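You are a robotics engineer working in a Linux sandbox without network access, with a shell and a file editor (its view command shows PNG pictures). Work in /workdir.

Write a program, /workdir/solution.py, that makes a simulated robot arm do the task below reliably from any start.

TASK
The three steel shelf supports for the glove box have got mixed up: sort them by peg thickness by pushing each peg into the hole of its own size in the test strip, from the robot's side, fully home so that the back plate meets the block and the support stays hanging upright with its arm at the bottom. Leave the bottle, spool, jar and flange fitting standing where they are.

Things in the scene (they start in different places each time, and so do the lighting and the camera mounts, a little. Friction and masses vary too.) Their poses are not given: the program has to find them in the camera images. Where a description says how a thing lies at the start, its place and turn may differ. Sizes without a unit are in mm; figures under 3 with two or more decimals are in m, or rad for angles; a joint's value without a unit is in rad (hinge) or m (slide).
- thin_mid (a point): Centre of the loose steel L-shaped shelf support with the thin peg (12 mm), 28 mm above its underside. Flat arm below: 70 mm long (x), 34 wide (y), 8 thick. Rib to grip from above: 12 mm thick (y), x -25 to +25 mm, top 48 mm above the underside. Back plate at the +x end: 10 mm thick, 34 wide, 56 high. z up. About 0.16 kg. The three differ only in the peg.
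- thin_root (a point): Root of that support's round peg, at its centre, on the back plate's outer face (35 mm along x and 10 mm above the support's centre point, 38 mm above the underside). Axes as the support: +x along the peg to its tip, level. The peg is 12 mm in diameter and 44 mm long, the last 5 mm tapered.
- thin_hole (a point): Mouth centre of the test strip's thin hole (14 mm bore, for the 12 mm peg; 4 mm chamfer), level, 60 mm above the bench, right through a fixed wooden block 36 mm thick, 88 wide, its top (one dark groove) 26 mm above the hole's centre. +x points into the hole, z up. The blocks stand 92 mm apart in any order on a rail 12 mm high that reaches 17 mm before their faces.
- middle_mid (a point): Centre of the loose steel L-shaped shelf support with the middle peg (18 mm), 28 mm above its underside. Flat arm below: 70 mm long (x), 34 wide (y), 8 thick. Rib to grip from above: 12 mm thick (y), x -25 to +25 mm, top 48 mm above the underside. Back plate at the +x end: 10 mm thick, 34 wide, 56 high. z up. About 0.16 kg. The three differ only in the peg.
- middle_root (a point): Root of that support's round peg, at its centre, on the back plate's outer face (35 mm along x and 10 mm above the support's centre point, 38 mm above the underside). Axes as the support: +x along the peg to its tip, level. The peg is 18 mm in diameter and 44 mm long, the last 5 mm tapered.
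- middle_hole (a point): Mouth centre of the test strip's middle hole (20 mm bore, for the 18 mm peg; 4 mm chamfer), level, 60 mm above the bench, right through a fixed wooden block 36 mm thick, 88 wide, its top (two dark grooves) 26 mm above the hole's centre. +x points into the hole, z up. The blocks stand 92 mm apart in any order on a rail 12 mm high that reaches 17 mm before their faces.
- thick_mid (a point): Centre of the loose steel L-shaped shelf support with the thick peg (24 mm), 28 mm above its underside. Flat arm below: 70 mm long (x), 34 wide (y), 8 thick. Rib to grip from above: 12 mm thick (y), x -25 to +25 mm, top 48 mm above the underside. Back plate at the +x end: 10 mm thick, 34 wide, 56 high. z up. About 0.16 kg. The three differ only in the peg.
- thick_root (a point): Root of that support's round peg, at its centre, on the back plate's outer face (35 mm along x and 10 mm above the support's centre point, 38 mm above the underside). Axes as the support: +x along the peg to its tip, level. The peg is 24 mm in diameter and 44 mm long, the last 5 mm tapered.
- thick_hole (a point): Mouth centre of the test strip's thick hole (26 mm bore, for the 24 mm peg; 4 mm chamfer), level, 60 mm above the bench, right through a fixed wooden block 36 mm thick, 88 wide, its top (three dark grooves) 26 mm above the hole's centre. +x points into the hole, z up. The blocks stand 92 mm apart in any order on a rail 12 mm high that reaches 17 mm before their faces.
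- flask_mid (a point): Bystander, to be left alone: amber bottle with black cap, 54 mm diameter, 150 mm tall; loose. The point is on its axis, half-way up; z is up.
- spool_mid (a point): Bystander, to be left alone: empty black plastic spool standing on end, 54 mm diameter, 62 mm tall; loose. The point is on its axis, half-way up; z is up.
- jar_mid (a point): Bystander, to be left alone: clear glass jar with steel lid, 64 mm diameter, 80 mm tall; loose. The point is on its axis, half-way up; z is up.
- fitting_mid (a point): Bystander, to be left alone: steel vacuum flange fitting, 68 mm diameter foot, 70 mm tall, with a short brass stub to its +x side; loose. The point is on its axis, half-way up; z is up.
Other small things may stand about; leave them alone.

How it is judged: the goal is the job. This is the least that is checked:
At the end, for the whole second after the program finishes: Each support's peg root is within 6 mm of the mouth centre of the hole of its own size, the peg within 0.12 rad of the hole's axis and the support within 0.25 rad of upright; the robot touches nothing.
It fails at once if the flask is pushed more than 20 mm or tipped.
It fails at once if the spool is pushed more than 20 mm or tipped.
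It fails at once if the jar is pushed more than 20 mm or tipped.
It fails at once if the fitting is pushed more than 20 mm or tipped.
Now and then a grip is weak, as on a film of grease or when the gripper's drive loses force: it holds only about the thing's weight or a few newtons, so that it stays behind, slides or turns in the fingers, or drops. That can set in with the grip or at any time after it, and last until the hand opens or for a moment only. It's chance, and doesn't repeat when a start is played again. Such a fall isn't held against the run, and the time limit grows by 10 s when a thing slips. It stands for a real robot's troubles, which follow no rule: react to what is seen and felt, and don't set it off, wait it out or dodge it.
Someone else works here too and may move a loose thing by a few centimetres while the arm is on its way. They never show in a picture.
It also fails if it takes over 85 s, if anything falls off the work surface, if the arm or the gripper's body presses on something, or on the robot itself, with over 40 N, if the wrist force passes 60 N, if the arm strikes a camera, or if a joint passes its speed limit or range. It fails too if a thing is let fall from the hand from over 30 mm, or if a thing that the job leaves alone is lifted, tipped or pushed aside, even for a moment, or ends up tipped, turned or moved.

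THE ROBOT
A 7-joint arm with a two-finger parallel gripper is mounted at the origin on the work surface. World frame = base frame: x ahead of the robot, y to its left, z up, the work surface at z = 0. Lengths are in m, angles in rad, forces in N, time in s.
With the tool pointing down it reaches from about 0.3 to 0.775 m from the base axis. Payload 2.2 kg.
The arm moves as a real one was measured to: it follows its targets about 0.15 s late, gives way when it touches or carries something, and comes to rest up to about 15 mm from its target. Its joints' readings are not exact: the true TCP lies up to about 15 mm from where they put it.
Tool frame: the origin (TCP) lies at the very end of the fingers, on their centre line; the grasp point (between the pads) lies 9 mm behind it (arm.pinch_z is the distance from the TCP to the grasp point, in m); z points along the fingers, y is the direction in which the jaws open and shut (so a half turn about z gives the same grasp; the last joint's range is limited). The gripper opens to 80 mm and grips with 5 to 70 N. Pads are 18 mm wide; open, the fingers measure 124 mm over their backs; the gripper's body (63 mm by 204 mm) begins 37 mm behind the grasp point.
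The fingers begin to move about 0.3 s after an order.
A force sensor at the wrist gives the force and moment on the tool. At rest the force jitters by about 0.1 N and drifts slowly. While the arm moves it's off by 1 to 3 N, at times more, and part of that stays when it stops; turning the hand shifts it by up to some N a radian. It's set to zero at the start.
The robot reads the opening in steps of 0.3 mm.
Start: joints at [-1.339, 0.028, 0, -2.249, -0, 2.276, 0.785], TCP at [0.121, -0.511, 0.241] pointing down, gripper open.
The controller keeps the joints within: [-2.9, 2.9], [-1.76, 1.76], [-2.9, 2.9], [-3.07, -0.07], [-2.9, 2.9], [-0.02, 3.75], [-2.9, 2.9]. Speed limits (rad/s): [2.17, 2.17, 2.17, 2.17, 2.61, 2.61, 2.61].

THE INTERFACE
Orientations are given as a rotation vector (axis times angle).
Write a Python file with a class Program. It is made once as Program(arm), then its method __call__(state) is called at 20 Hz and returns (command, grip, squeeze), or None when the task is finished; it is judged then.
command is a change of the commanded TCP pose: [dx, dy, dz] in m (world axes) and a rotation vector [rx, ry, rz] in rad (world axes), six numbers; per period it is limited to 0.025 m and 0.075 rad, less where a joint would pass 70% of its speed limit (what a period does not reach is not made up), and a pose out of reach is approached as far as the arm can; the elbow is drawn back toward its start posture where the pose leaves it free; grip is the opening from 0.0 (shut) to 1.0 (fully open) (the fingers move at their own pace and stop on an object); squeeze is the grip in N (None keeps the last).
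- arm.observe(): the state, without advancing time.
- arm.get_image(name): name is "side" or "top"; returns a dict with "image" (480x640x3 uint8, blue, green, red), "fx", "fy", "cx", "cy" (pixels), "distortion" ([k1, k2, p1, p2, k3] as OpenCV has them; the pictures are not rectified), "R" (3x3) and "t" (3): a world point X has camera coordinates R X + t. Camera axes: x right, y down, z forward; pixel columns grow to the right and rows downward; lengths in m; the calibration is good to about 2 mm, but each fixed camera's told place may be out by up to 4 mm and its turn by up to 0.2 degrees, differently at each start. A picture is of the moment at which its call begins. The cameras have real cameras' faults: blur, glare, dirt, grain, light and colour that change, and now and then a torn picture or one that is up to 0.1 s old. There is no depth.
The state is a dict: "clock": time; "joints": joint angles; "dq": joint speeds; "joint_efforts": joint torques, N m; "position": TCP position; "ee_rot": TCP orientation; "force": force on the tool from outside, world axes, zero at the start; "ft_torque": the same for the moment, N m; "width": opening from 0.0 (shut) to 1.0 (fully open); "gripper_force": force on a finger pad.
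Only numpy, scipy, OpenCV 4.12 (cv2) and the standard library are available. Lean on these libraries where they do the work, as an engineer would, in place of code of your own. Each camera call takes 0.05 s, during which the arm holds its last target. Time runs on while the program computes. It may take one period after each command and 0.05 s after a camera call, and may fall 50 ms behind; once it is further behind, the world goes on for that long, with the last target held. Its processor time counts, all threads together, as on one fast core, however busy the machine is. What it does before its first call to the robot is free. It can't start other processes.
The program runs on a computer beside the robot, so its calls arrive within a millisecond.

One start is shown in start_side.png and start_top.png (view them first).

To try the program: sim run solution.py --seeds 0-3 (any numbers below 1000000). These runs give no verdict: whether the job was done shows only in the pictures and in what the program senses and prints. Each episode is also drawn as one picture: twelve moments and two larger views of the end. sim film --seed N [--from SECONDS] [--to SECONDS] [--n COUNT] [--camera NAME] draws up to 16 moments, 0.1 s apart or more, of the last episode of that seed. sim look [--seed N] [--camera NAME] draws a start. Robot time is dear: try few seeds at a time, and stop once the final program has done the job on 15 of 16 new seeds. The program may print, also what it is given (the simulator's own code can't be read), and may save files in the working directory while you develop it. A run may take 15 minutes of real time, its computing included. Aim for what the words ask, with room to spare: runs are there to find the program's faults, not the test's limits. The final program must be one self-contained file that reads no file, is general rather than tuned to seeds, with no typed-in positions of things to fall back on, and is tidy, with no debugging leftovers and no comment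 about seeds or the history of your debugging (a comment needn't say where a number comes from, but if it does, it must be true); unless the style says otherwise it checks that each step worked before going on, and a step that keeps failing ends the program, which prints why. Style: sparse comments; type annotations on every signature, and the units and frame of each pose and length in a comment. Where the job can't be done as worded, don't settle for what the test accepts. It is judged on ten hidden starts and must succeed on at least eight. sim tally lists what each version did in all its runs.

View /workdir/start_side.png

View /workdir/start_top.png

```bash
cd /workdir; ls -la; sim --help; nproc; python3 -V
```

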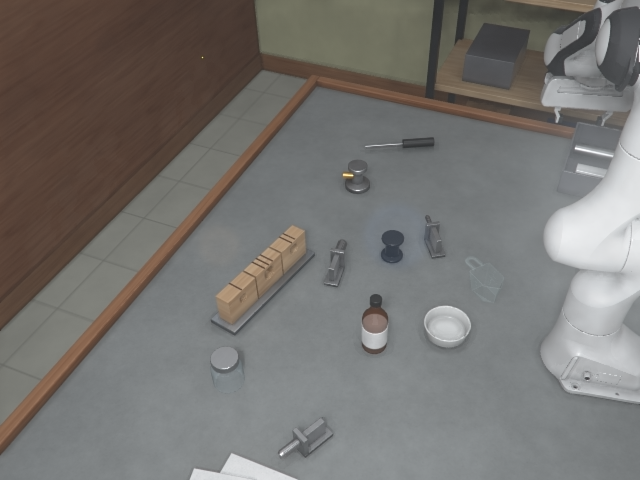

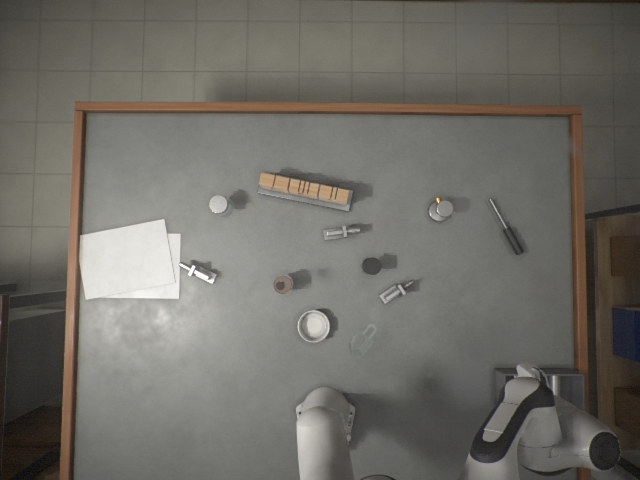

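```text
total 636
drwxr-xr-x  3 agent agent   4096 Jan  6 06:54 .
drwxr-xr-x 23 root  root    4096 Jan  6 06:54 ..
drwxr-xr-x  2 agent agent   4096 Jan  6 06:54 pics
-rw-r--r--  1 agent agent 295459 Jan  1  1970 start_side.png
-rw-r--r--  1 agent agent 338156 Jan  1  1970 start_top.png
usage: sim [-h] {run,look,film,tally} ...

positional arguments:
  {run,look,film,tally}

options:
  -h, --help            show this help message and exit
4
Python 3.13.15
```

```bash
cd /workdir; for c in run look film tally; do sim $c --help; done; ls pics; python3 -c "import cv2,scipy,numpy;print(cv2.__version__,scipy.__version__,numpy.__version__)"; pip list 2>/dev/null; sim look --seed 1; ls pics
```

```text
usage: sim run [-h] [--seeds SEEDS] [--film] program

positional arguments:
  program

options:
  -h, --help     show this help message and exit
  --seeds SEEDS
  --film
usage: sim look [-h] [--seed SEED] [--camera CAMERA]

options:
  -h, --help       show this help message and exit
  --seed SEED
  --camera CAMERA
usage: sim film [-h] [--seed SEED] [--from START] [--to STOP] [--n N]
                [--camera CAMERA]

options:
  -h, --help       show this help message and exit
  --seed SEED
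  --from START
  --to STOP
  --n N
  --camera CAMERA
usage: sim tally [-h] [program]

positional arguments:
  program

options:
  -h, --help  show this help message and exit
4.12.0 1.16.1 2.3.5
picture: /workdir/pics/look_1.png
look_1.png
```

View /workdir/pics/look_1.png

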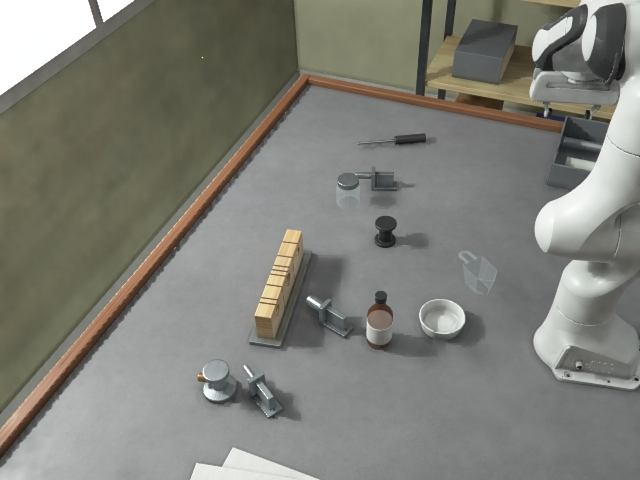

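```bash
cd /workdir; mkdir -p data; cat > cap.py <<'E'
import pickle, time, os, numpy as np
class Program:
    def __init__(s, arm):
        s.arm=arm
    def __call__(s, st):
        d={'side':[], 'top':[], 'st':st}
        for i in range(5):
            for n in ('side','top'):
                d[n].append(s.arm.get_image(n))
        print(st, s.arm.pinch_z, [a for a in dir(s.arm) if not a.startswith('_')])
        for n in ('side','top'):
            print({k:v for k,v in d[n][0].items() if k!='image'})
        pickle.dump(d,open('/workdir/data/cap_%d.pkl'%time.time_ns(),'wb'))
        return None
E
time sim run cap.py --seeds 0-0; ls data pics
```

```text
seed 0: ran (1.8 s)
  peaks (forces smoothed over 0.04 s; joint_speed as a share of its limit): {'wrist_N': 0.04, 'joint_speed': 0.0}
  printed:
    {'clock': 0.0, 'joints': array([-1.33910587e+00,  3.13915705e-02,  1.10997159e-04, -2.24808236e+00,
           -9.64662729e-08,  2.27635352e+00,  7.85410682e-01]), 'dq': array([-8.54058880e-04, -3.72156288e-04, -8.83565896e-04, -1.04611430e-03,
            1.88834000e-04,  1.55444148e-03,  1.53475123e-05]), 'joint_efforts': array([-5.33770979e-02, -3.02338634e+01,  6.34362108e-02,  2.12910926e+01,
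            4.66041393e-01,  2.41204691e+00, -2.88076331e-02]), 'position': array([ 0.12059266, -0.51088852,  0.23949847]), 'ee_rot': array([-2.46189281,  1.94845917,  0.00383778]), 'force': array([0., 0., 0.]), 'ft_torque': array([-0.00373422, -0.00241543, -0.00561686]), 'gripper_force': 0.0, 'width': 1.0017391304347827} 0.0088 ['PlanningError', 'get_image', 'observe', 'pinch_z']
    {'fx': 662.2, 'fy': 662.2, 'cx': 337.2, 'cy': 257.1, 'distortion': array([0.0486, 0.    , 0.    , 0.    , 0.    ]), 'R': array([[-0.91643431, -0.39997207,  0.01305746],
           [-0.28940459,  0.63985575, -0.71191966],
           [ 0.27639309, -0.65620649, -0.70213952]]), 't': array([0.47903565, 0.21825565, 1.39964335])}
    {'fx': 390.7, 'fy': 390.15, 'cx': 324.14, 'cy': 242.49, 'distortion': array([-0.05513,  0.06234, -0.00062,  0.00087, -0.02063]), 'R': array([[-0.0059326 , -0.99997979,  0.00228475],
           [-0.997471  ,  0.00575586, -0.07084124],
           [ 0.07082665, -0.00269924, -0.99748499]]), 't': array([-0.00621987,  0.53143784,  1.18957657])}
1 run
data:
cap_1799218509377192572.pkl

pics:
look_1.png

real	0m10.086s
user	0m0.027s
sys	0m0.009s
```

```bash
cd /workdir; time sim run cap.py --seeds 1-15 | grep -c ran; ls data pics; cat > common.py <<'E'
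import pickle,glob,numpy as np,cv2
F=sorted(glob.glob('/workdir/data/cap_*.pkl'))
def load(i): return pickle.load(open(F[i],'rb'))
E
python3 -c "
from common import *
for n in ('side','top'):
  for b in range(2):
    ims=[load(i)[n][0]['image'] for i in range(b*8,b*8+8)]
    ims=[im[80:400,100:560] if n=='top' else im[100:480,120:580] for im in ims]
    cv2.imwrite(f'pics/m_{n}{b}.png',np.vstack([np.hstack(ims[:4]),np.hstack(ims[4:])]))
for i in range(16):
  d=load(i)
  print([ (-d[n][0]['R'].T@d[n][0]['t']).round(3) for n in ('side','top')], d['st']['position'])
"
```

```text
15
data:
cap_1799218509377192572.pkl
cap_1799218528348481249.pkl
cap_1799218530175422127.pkl
cap_1799218530430983203.pkl
cap_1799218531298333169.pkl
cap_1799218539210383290.pkl
cap_1799218540765777563.pkl
cap_1799218541896177302.pkl
cap_1799218542533095138.pkl
cap_1799218549700989300.pkl
cap_1799218552857994175.pkl
cap_1799218553725529262.pkl
cap_1799218554174639250.pkl
cap_1799218558997110637.pkl
cap_1799218562196232410.pkl
cap_1799218562860451830.pkl

pics:
look_1.png
[array([0.115, 0.97 , 1.132]), array([ 0.446, -0.006,  1.224])] [ 0.12059266 -0.51088852  0.23949847]
[array([0.115, 0.985, 1.146]), array([0.431, 0.004, 1.247])] [ 0.12059159 -0.51088941  0.23949377]
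[array([0.131, 0.958, 1.161]), array([ 0.431, -0.009,  1.251])] [ 0.12059467 -0.51089232  0.23949801]
[array([0.095, 0.992, 1.132]), array([0.454, 0.005, 1.251])] [ 0.120593   -0.51089063  0.23949633]
[array([0.111, 0.988, 1.167]), array([0.44 , 0.022, 1.25 ])] [ 0.12059867 -0.51089157  0.23949682]
[array([0.099, 0.982, 1.15 ]), array([0.44 , 0.016, 1.238])] [ 0.12059287 -0.51088477  0.23949414]
[array([0.116, 0.969, 1.144]), array([ 0.468, -0.01 ,  1.239])] [ 0.12058755 -0.51089316  0.23949951]
[array([0.097, 0.965, 1.151]), array([ 0.428, -0.005,  1.23 ])] [ 0.12058741 -0.51088473  0.23948922]
[array([0.13 , 0.973, 1.169]), array([0.462, 0.014, 1.241])] [ 0.12058775 -0.51089642  0.23950093]
[array([0.129, 0.986, 1.155]), array([0.439, 0.003, 1.251])] [ 0.12060291 -0.51089564  0.23950699]
[array([0.133, 0.988, 1.17 ]), array([ 0.466, -0.004,  1.257])] [ 0.12059257 -0.51089074  0.23949369]
[array([0.099, 0.988, 1.163]), array([0.45 , 0.011, 1.24 ])] [ 0.12059356 -0.51088936  0.23949428]
[array([0.121, 0.969, 1.172]), array([ 0.438, -0.004,  1.257])] [ 0.12059078 -0.51088611  0.2394903 ]
[array([0.102, 0.977, 1.16 ]), array([4.640e-01, 1.000e-03, 1.252e+00])] [ 0.12059595 -0.51089129  0.23949952]
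[array([0.107, 0.967, 1.15 ]), array([0.461, 0.002, 1.243])] [ 0.12058194 -0.51089308  0.23949473]
[array([0.11 , 0.981, 1.162]), array([0.436, 0.009, 1.251])] [ 0.12058569 -0.51089421  0.23949854]

real	0m45.569s
user	0m0.050s
sys	0m0.003s
```

View /workdir/pics/m_top0.png

View /workdir/pics/m_side0.png

View /workdir/pics/m_top1.png

View /workdir/pics/m_side1.png

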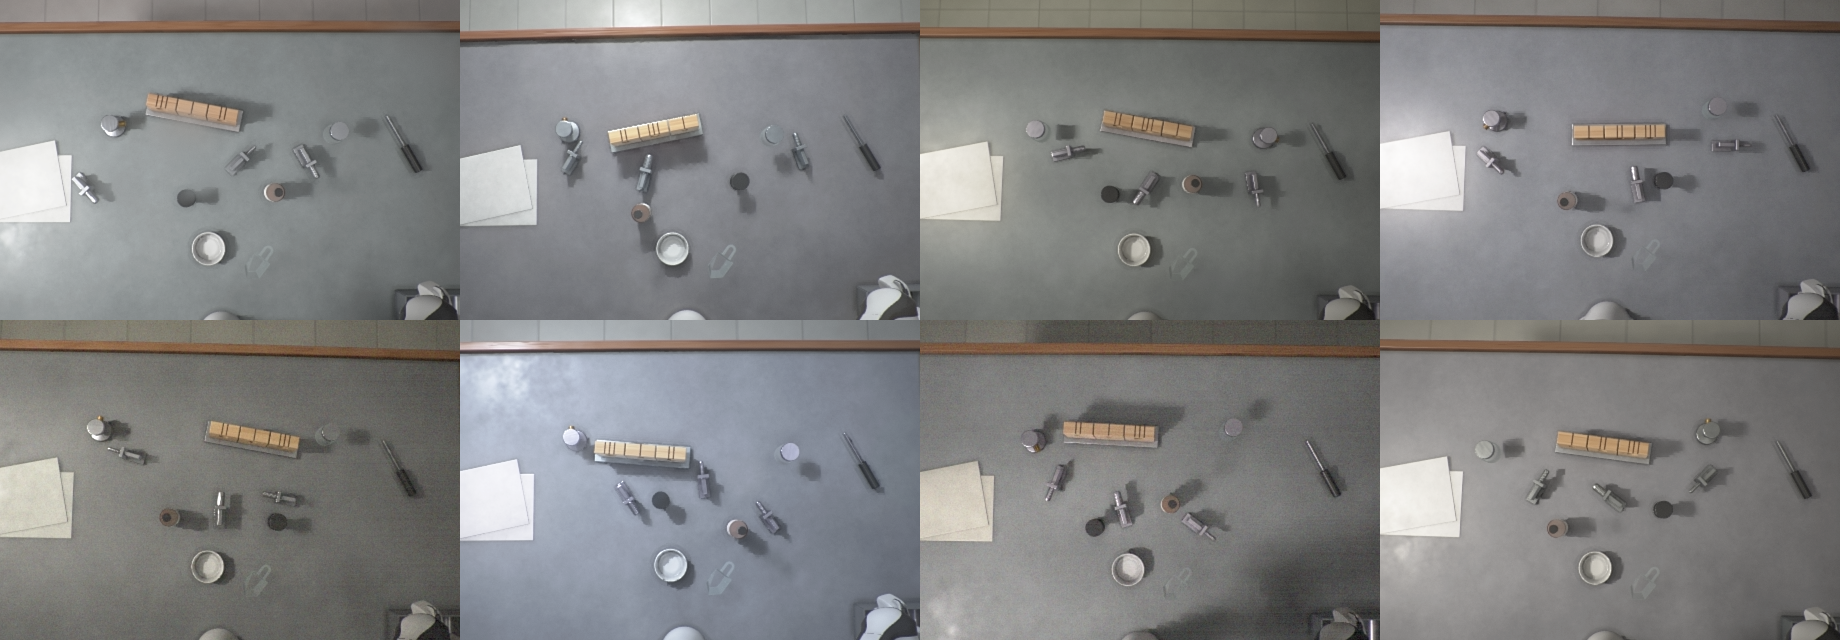

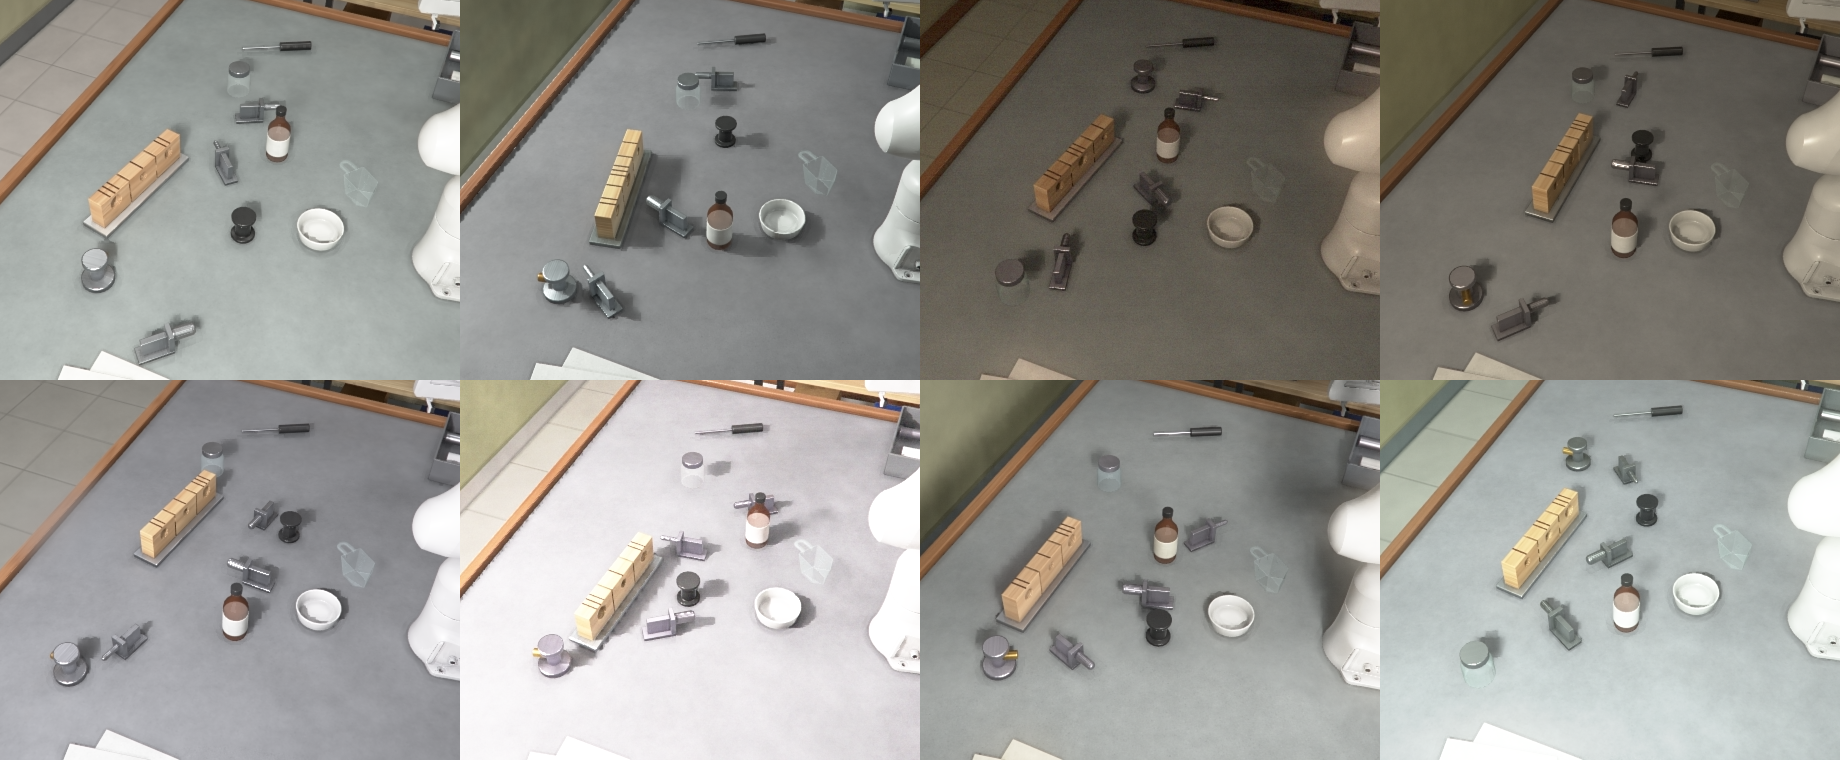

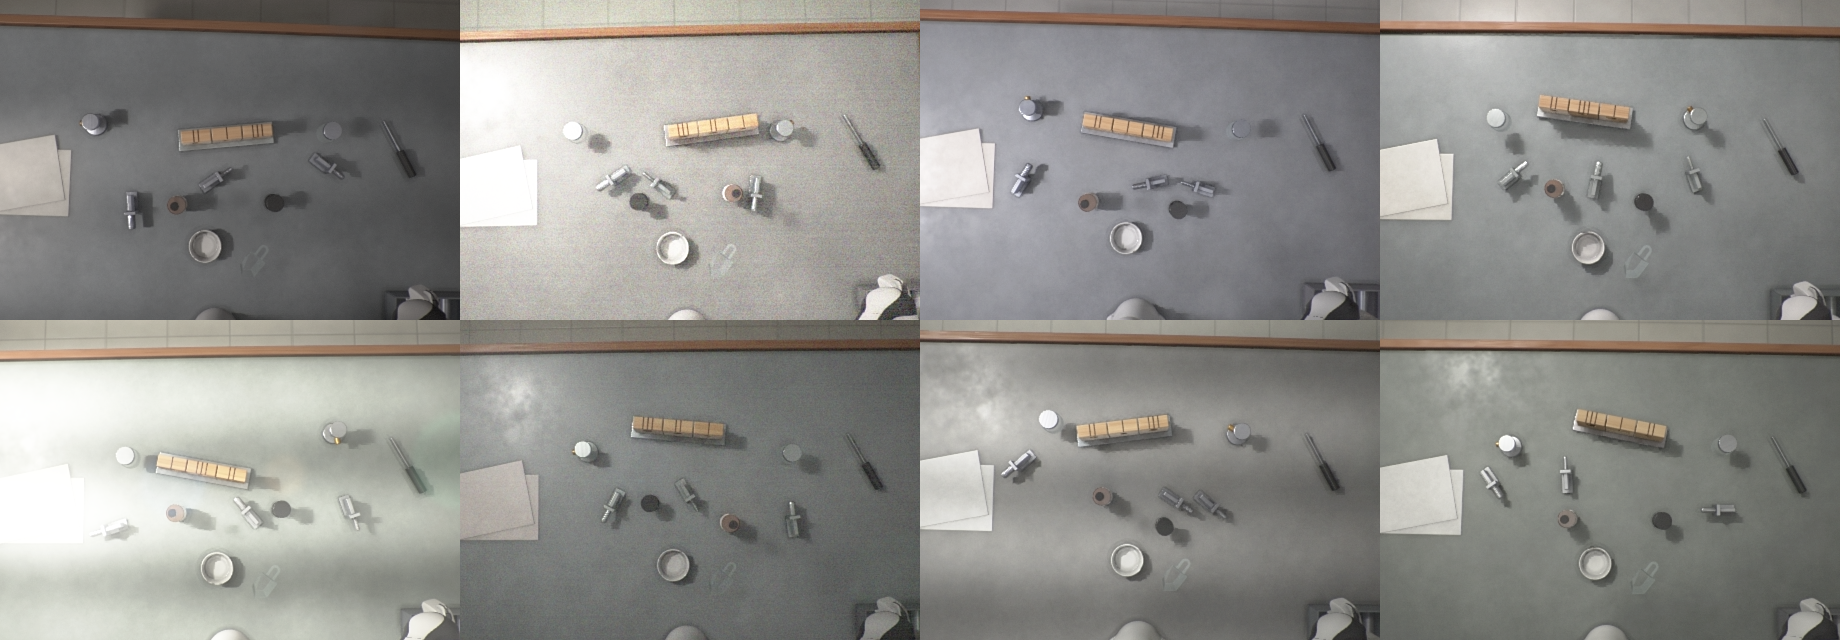

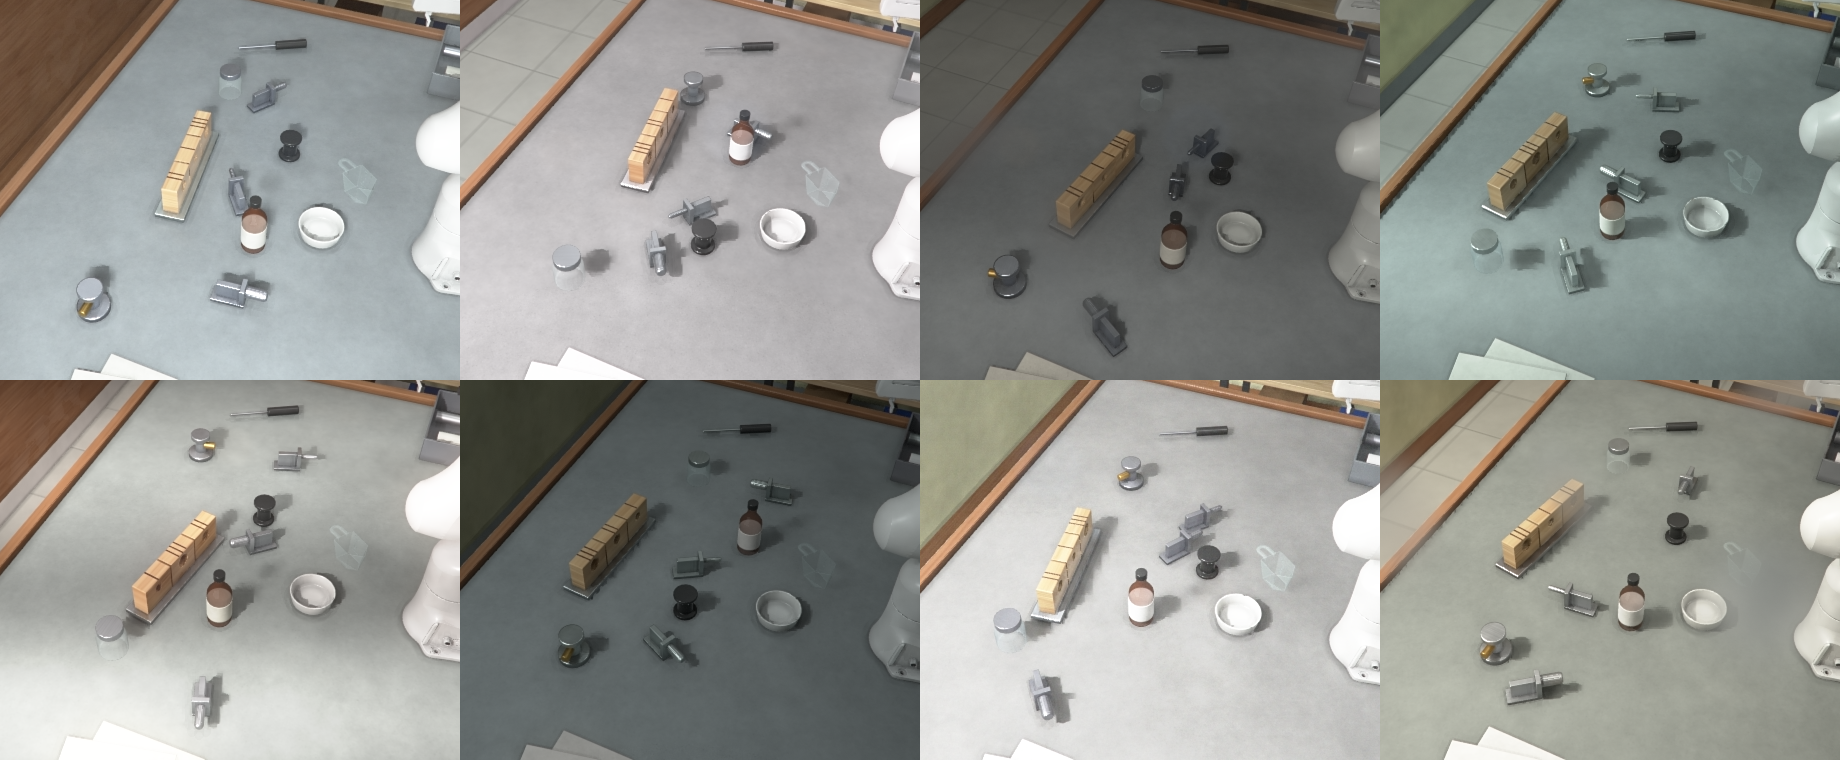

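```bash
cd /workdir; python3 -c "
from common import *
for i in (0,9,12):
  d=load(i)
  out=[]
  for n in ('top','side'):
    im=np.mean([f['image'] for f in d[n]],0).astype(np.uint8)
    im=im[150:330,160:480] if n=='top' else im[180:480,180:500]
    out.append(cv2.resize(im,None,fx=4,fy=4,interpolation=cv2.INTER_CUBIC))
  cv2.imwrite(f'pics/z{i}.png',np.vstack(out))
for i in range(16):
  d=load(i)
  print(i,[[round(float(np.abs(f['image'].astype(float)-d[n][0]['image']).mean()),1) for f in d[n][1:]] for n in ('side','top')])
"
```

View /workdir/pics/z0.png

View /workdir/pics/z12.png

```text
0 [[0.3, 0.3, 0.3, 0.3], [5.9, 5.9, 3.9, 5.9]]
1 [[2.3, 3.9, 4.1, 2.9], [0.9, 0.9, 1.2, 0.9]]
2 [[3.1, 3.8, 3.8, 3.3], [3.3, 5.2, 5.4, 4.5]]
3 [[0.7, 0.7, 0.7, 0.7], [8.4, 9.9, 2.9, 5.6]]
4 [[0.4, 0.5, 0.6, 0.4], [4.0, 5.1, 5.1, 4.2]]
5 [[1.5, 1.5, 1.6, 1.5], [0.9, 0.9, 0.9, 0.9]]
6 [[5.7, 10.0, 11.2, 7.7], [4.5, 5.6, 5.7, 4.8]]
7 [[2.7, 4.4, 4.4, 3.2], [1.0, 1.7, 1.4, 1.5]]
8 [[0.7, 0.7, 0.7, 0.7], [3.9, 6.2, 6.5, 4.7]]
9 [[1.3, 1.9, 2.0, 1.5], [6.3, 6.3, 9.5, 9.4]]
10 [[4.9, 8.1, 8.9, 6.4], [1.3, 1.3, 1.3, 1.3]]
11 [[9.1, 14.6, 15.3, 11.0], [1.6, 1.7, 3.7, 1.7]]
12 [[19.1, 33.1, 34.2, 23.1], [15.8, 26.2, 27.1, 19.4]]
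13 [[0.5, 0.5, 0.5, 0.5], [3.6, 3.6, 4.8, 3.6]]
14 [[1.7, 2.3, 2.5, 2.0], [10.1, 16.7, 17.8, 12.8]]
15 [[2.1, 3.7, 3.9, 2.7], [2.7, 1.9, 4.4, 5.8]]
```

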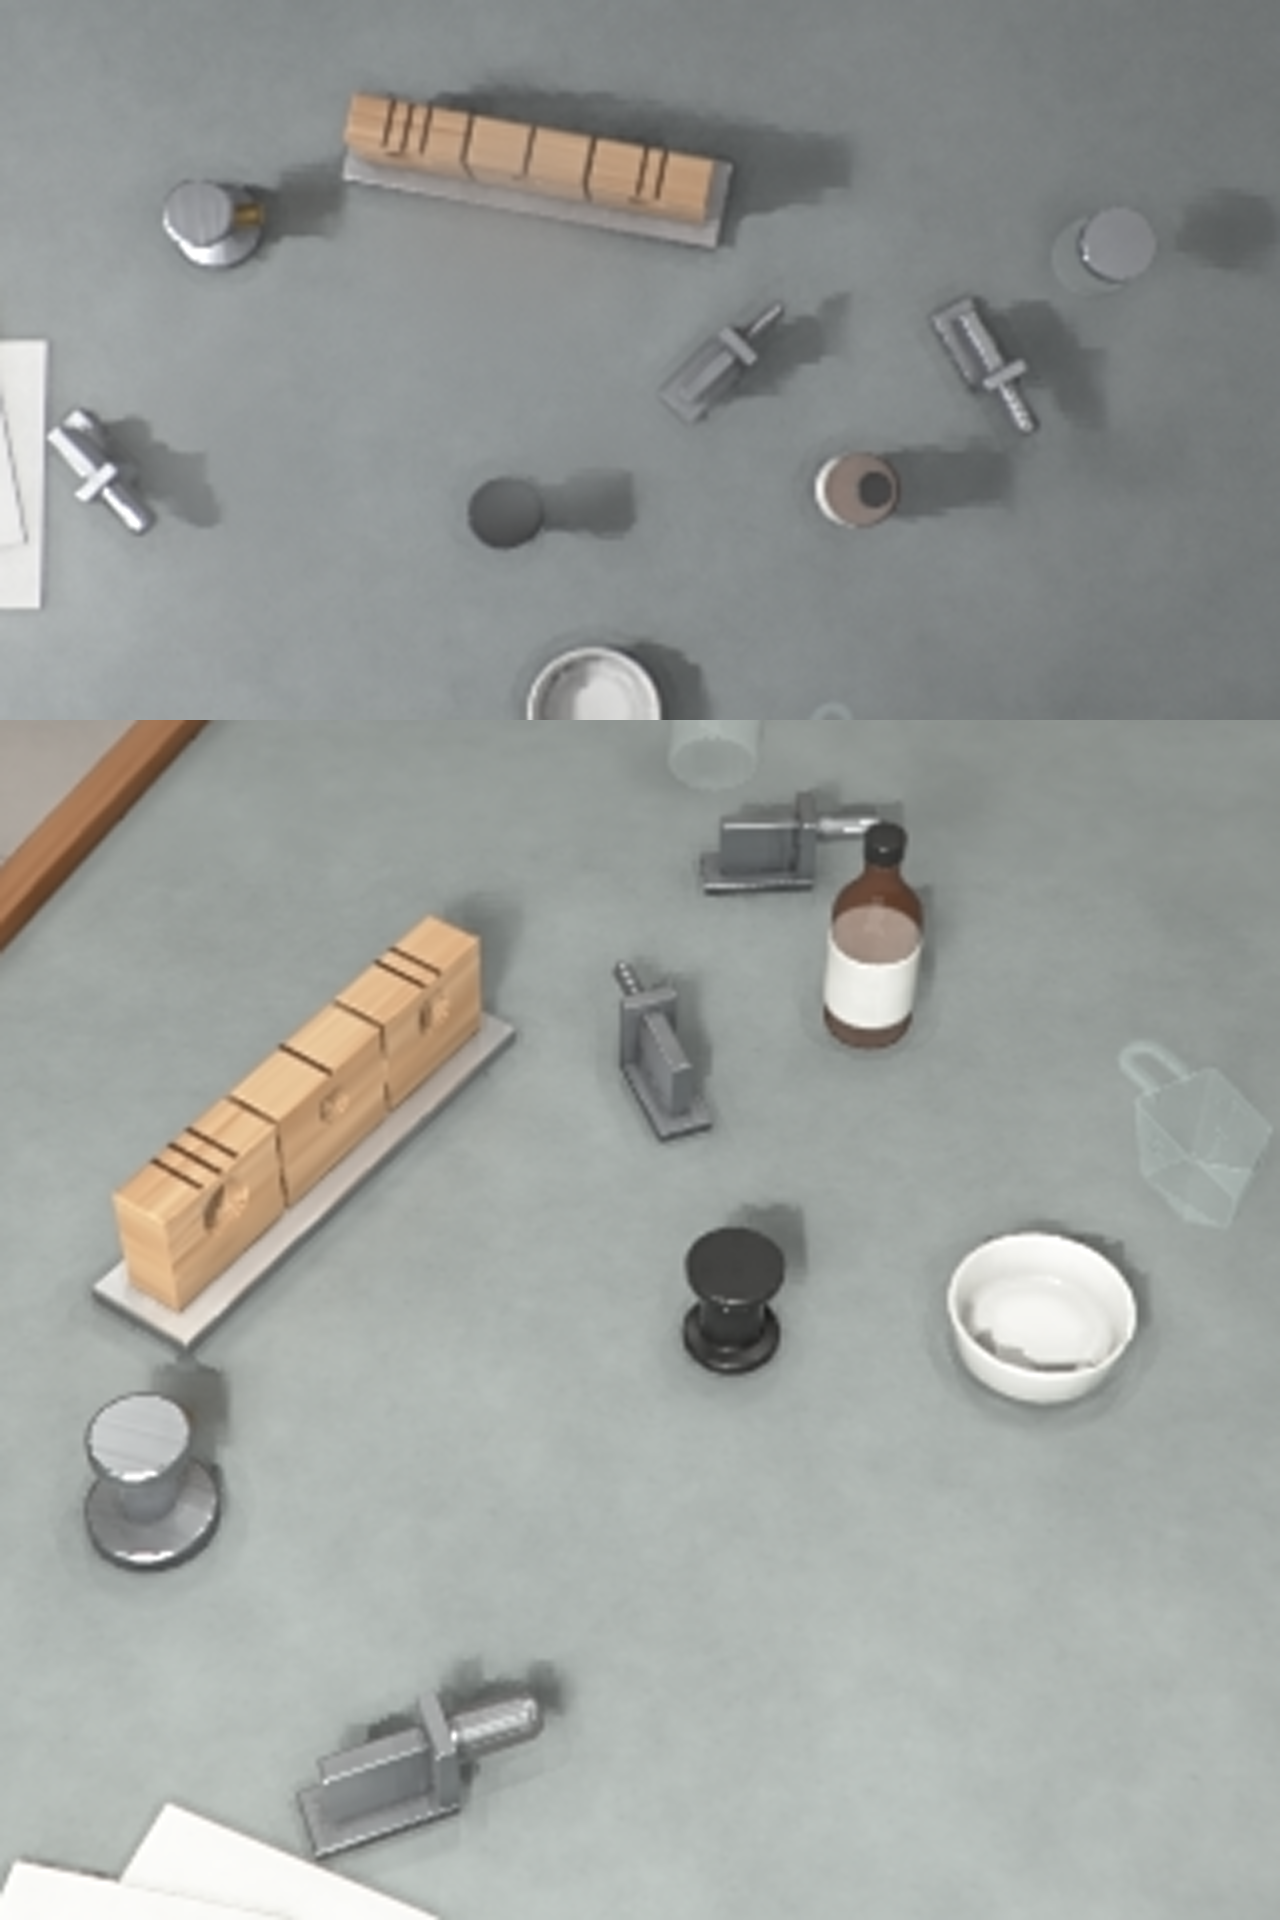

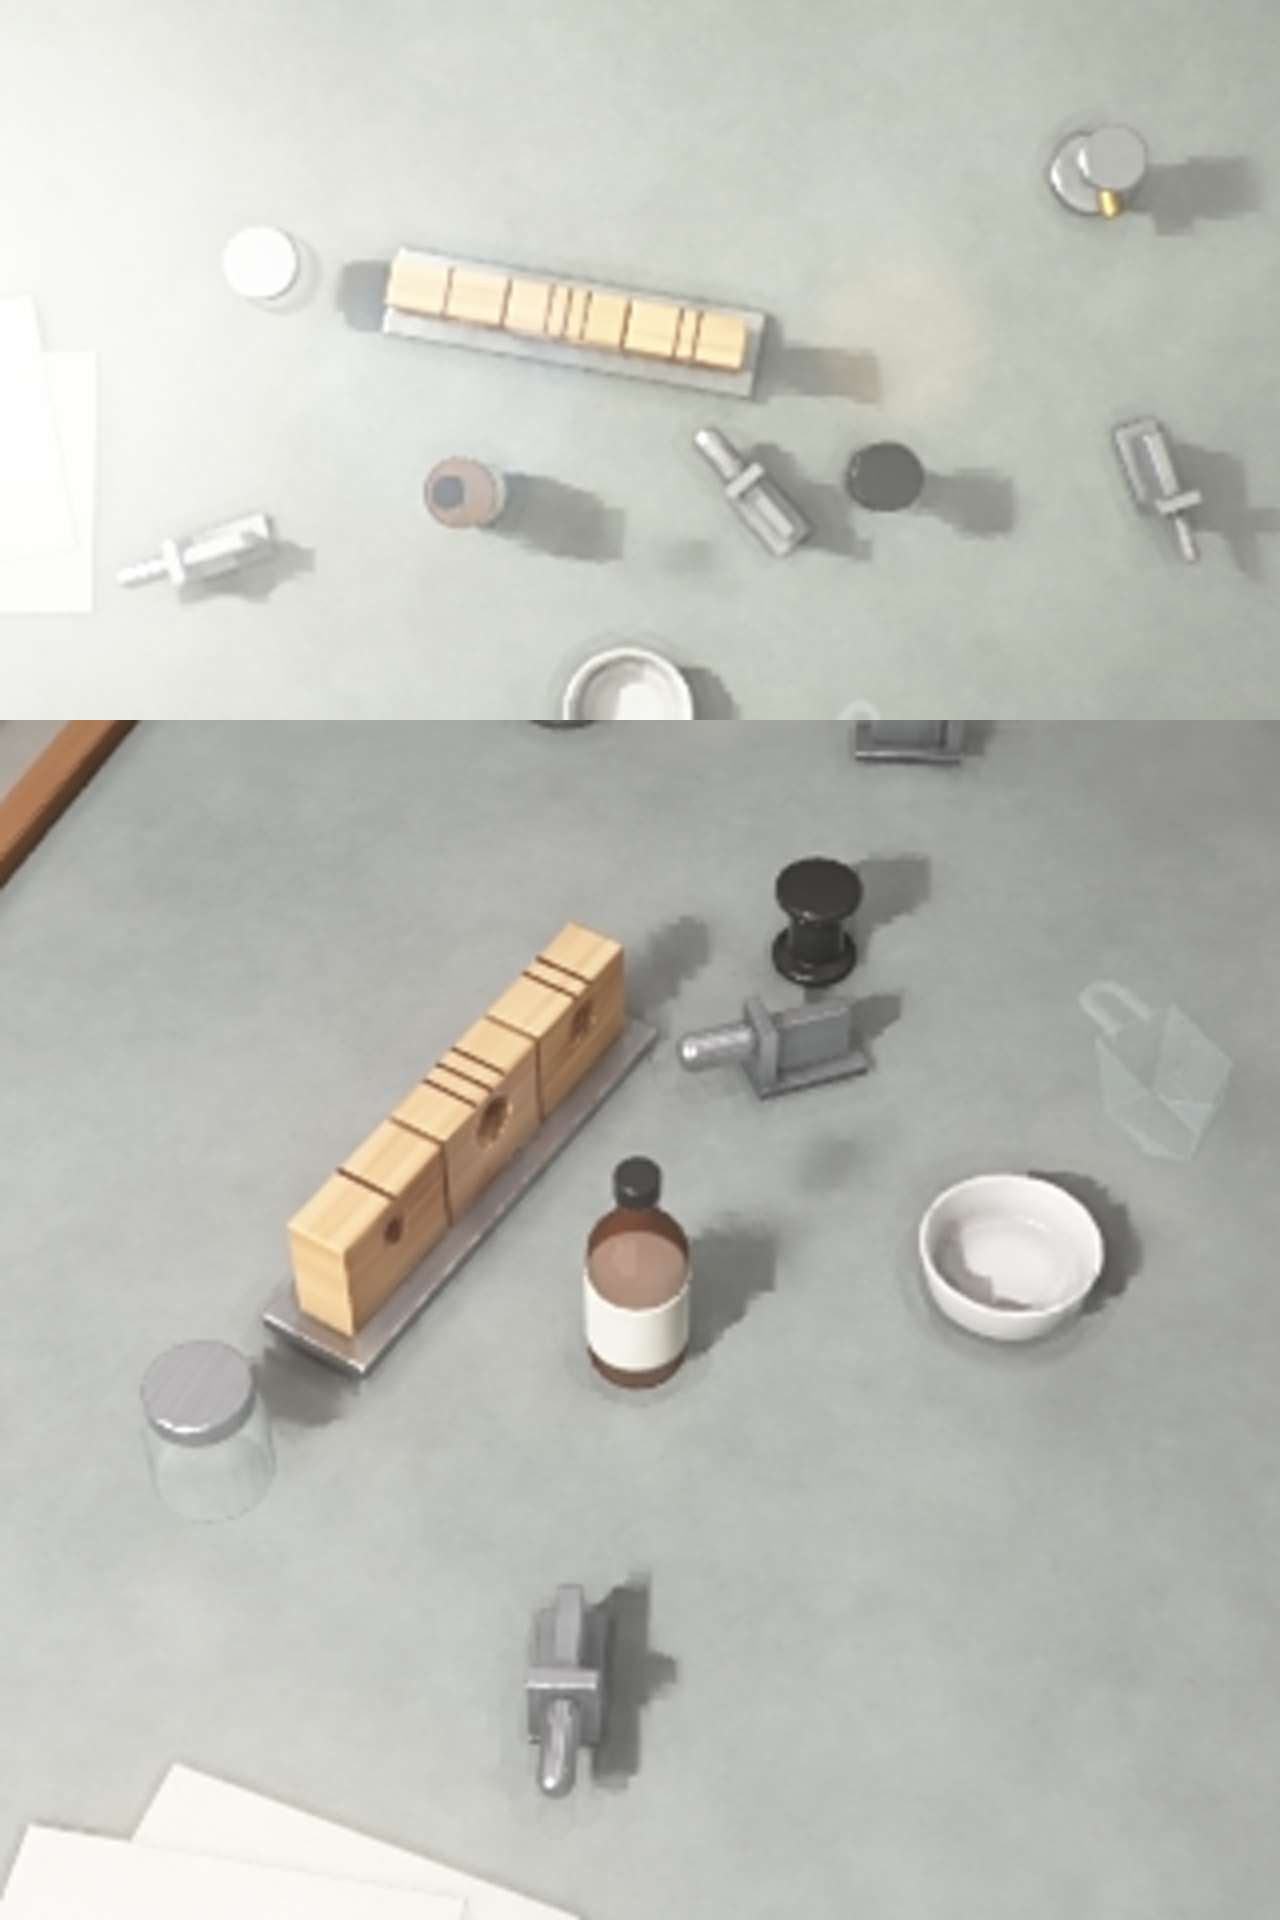

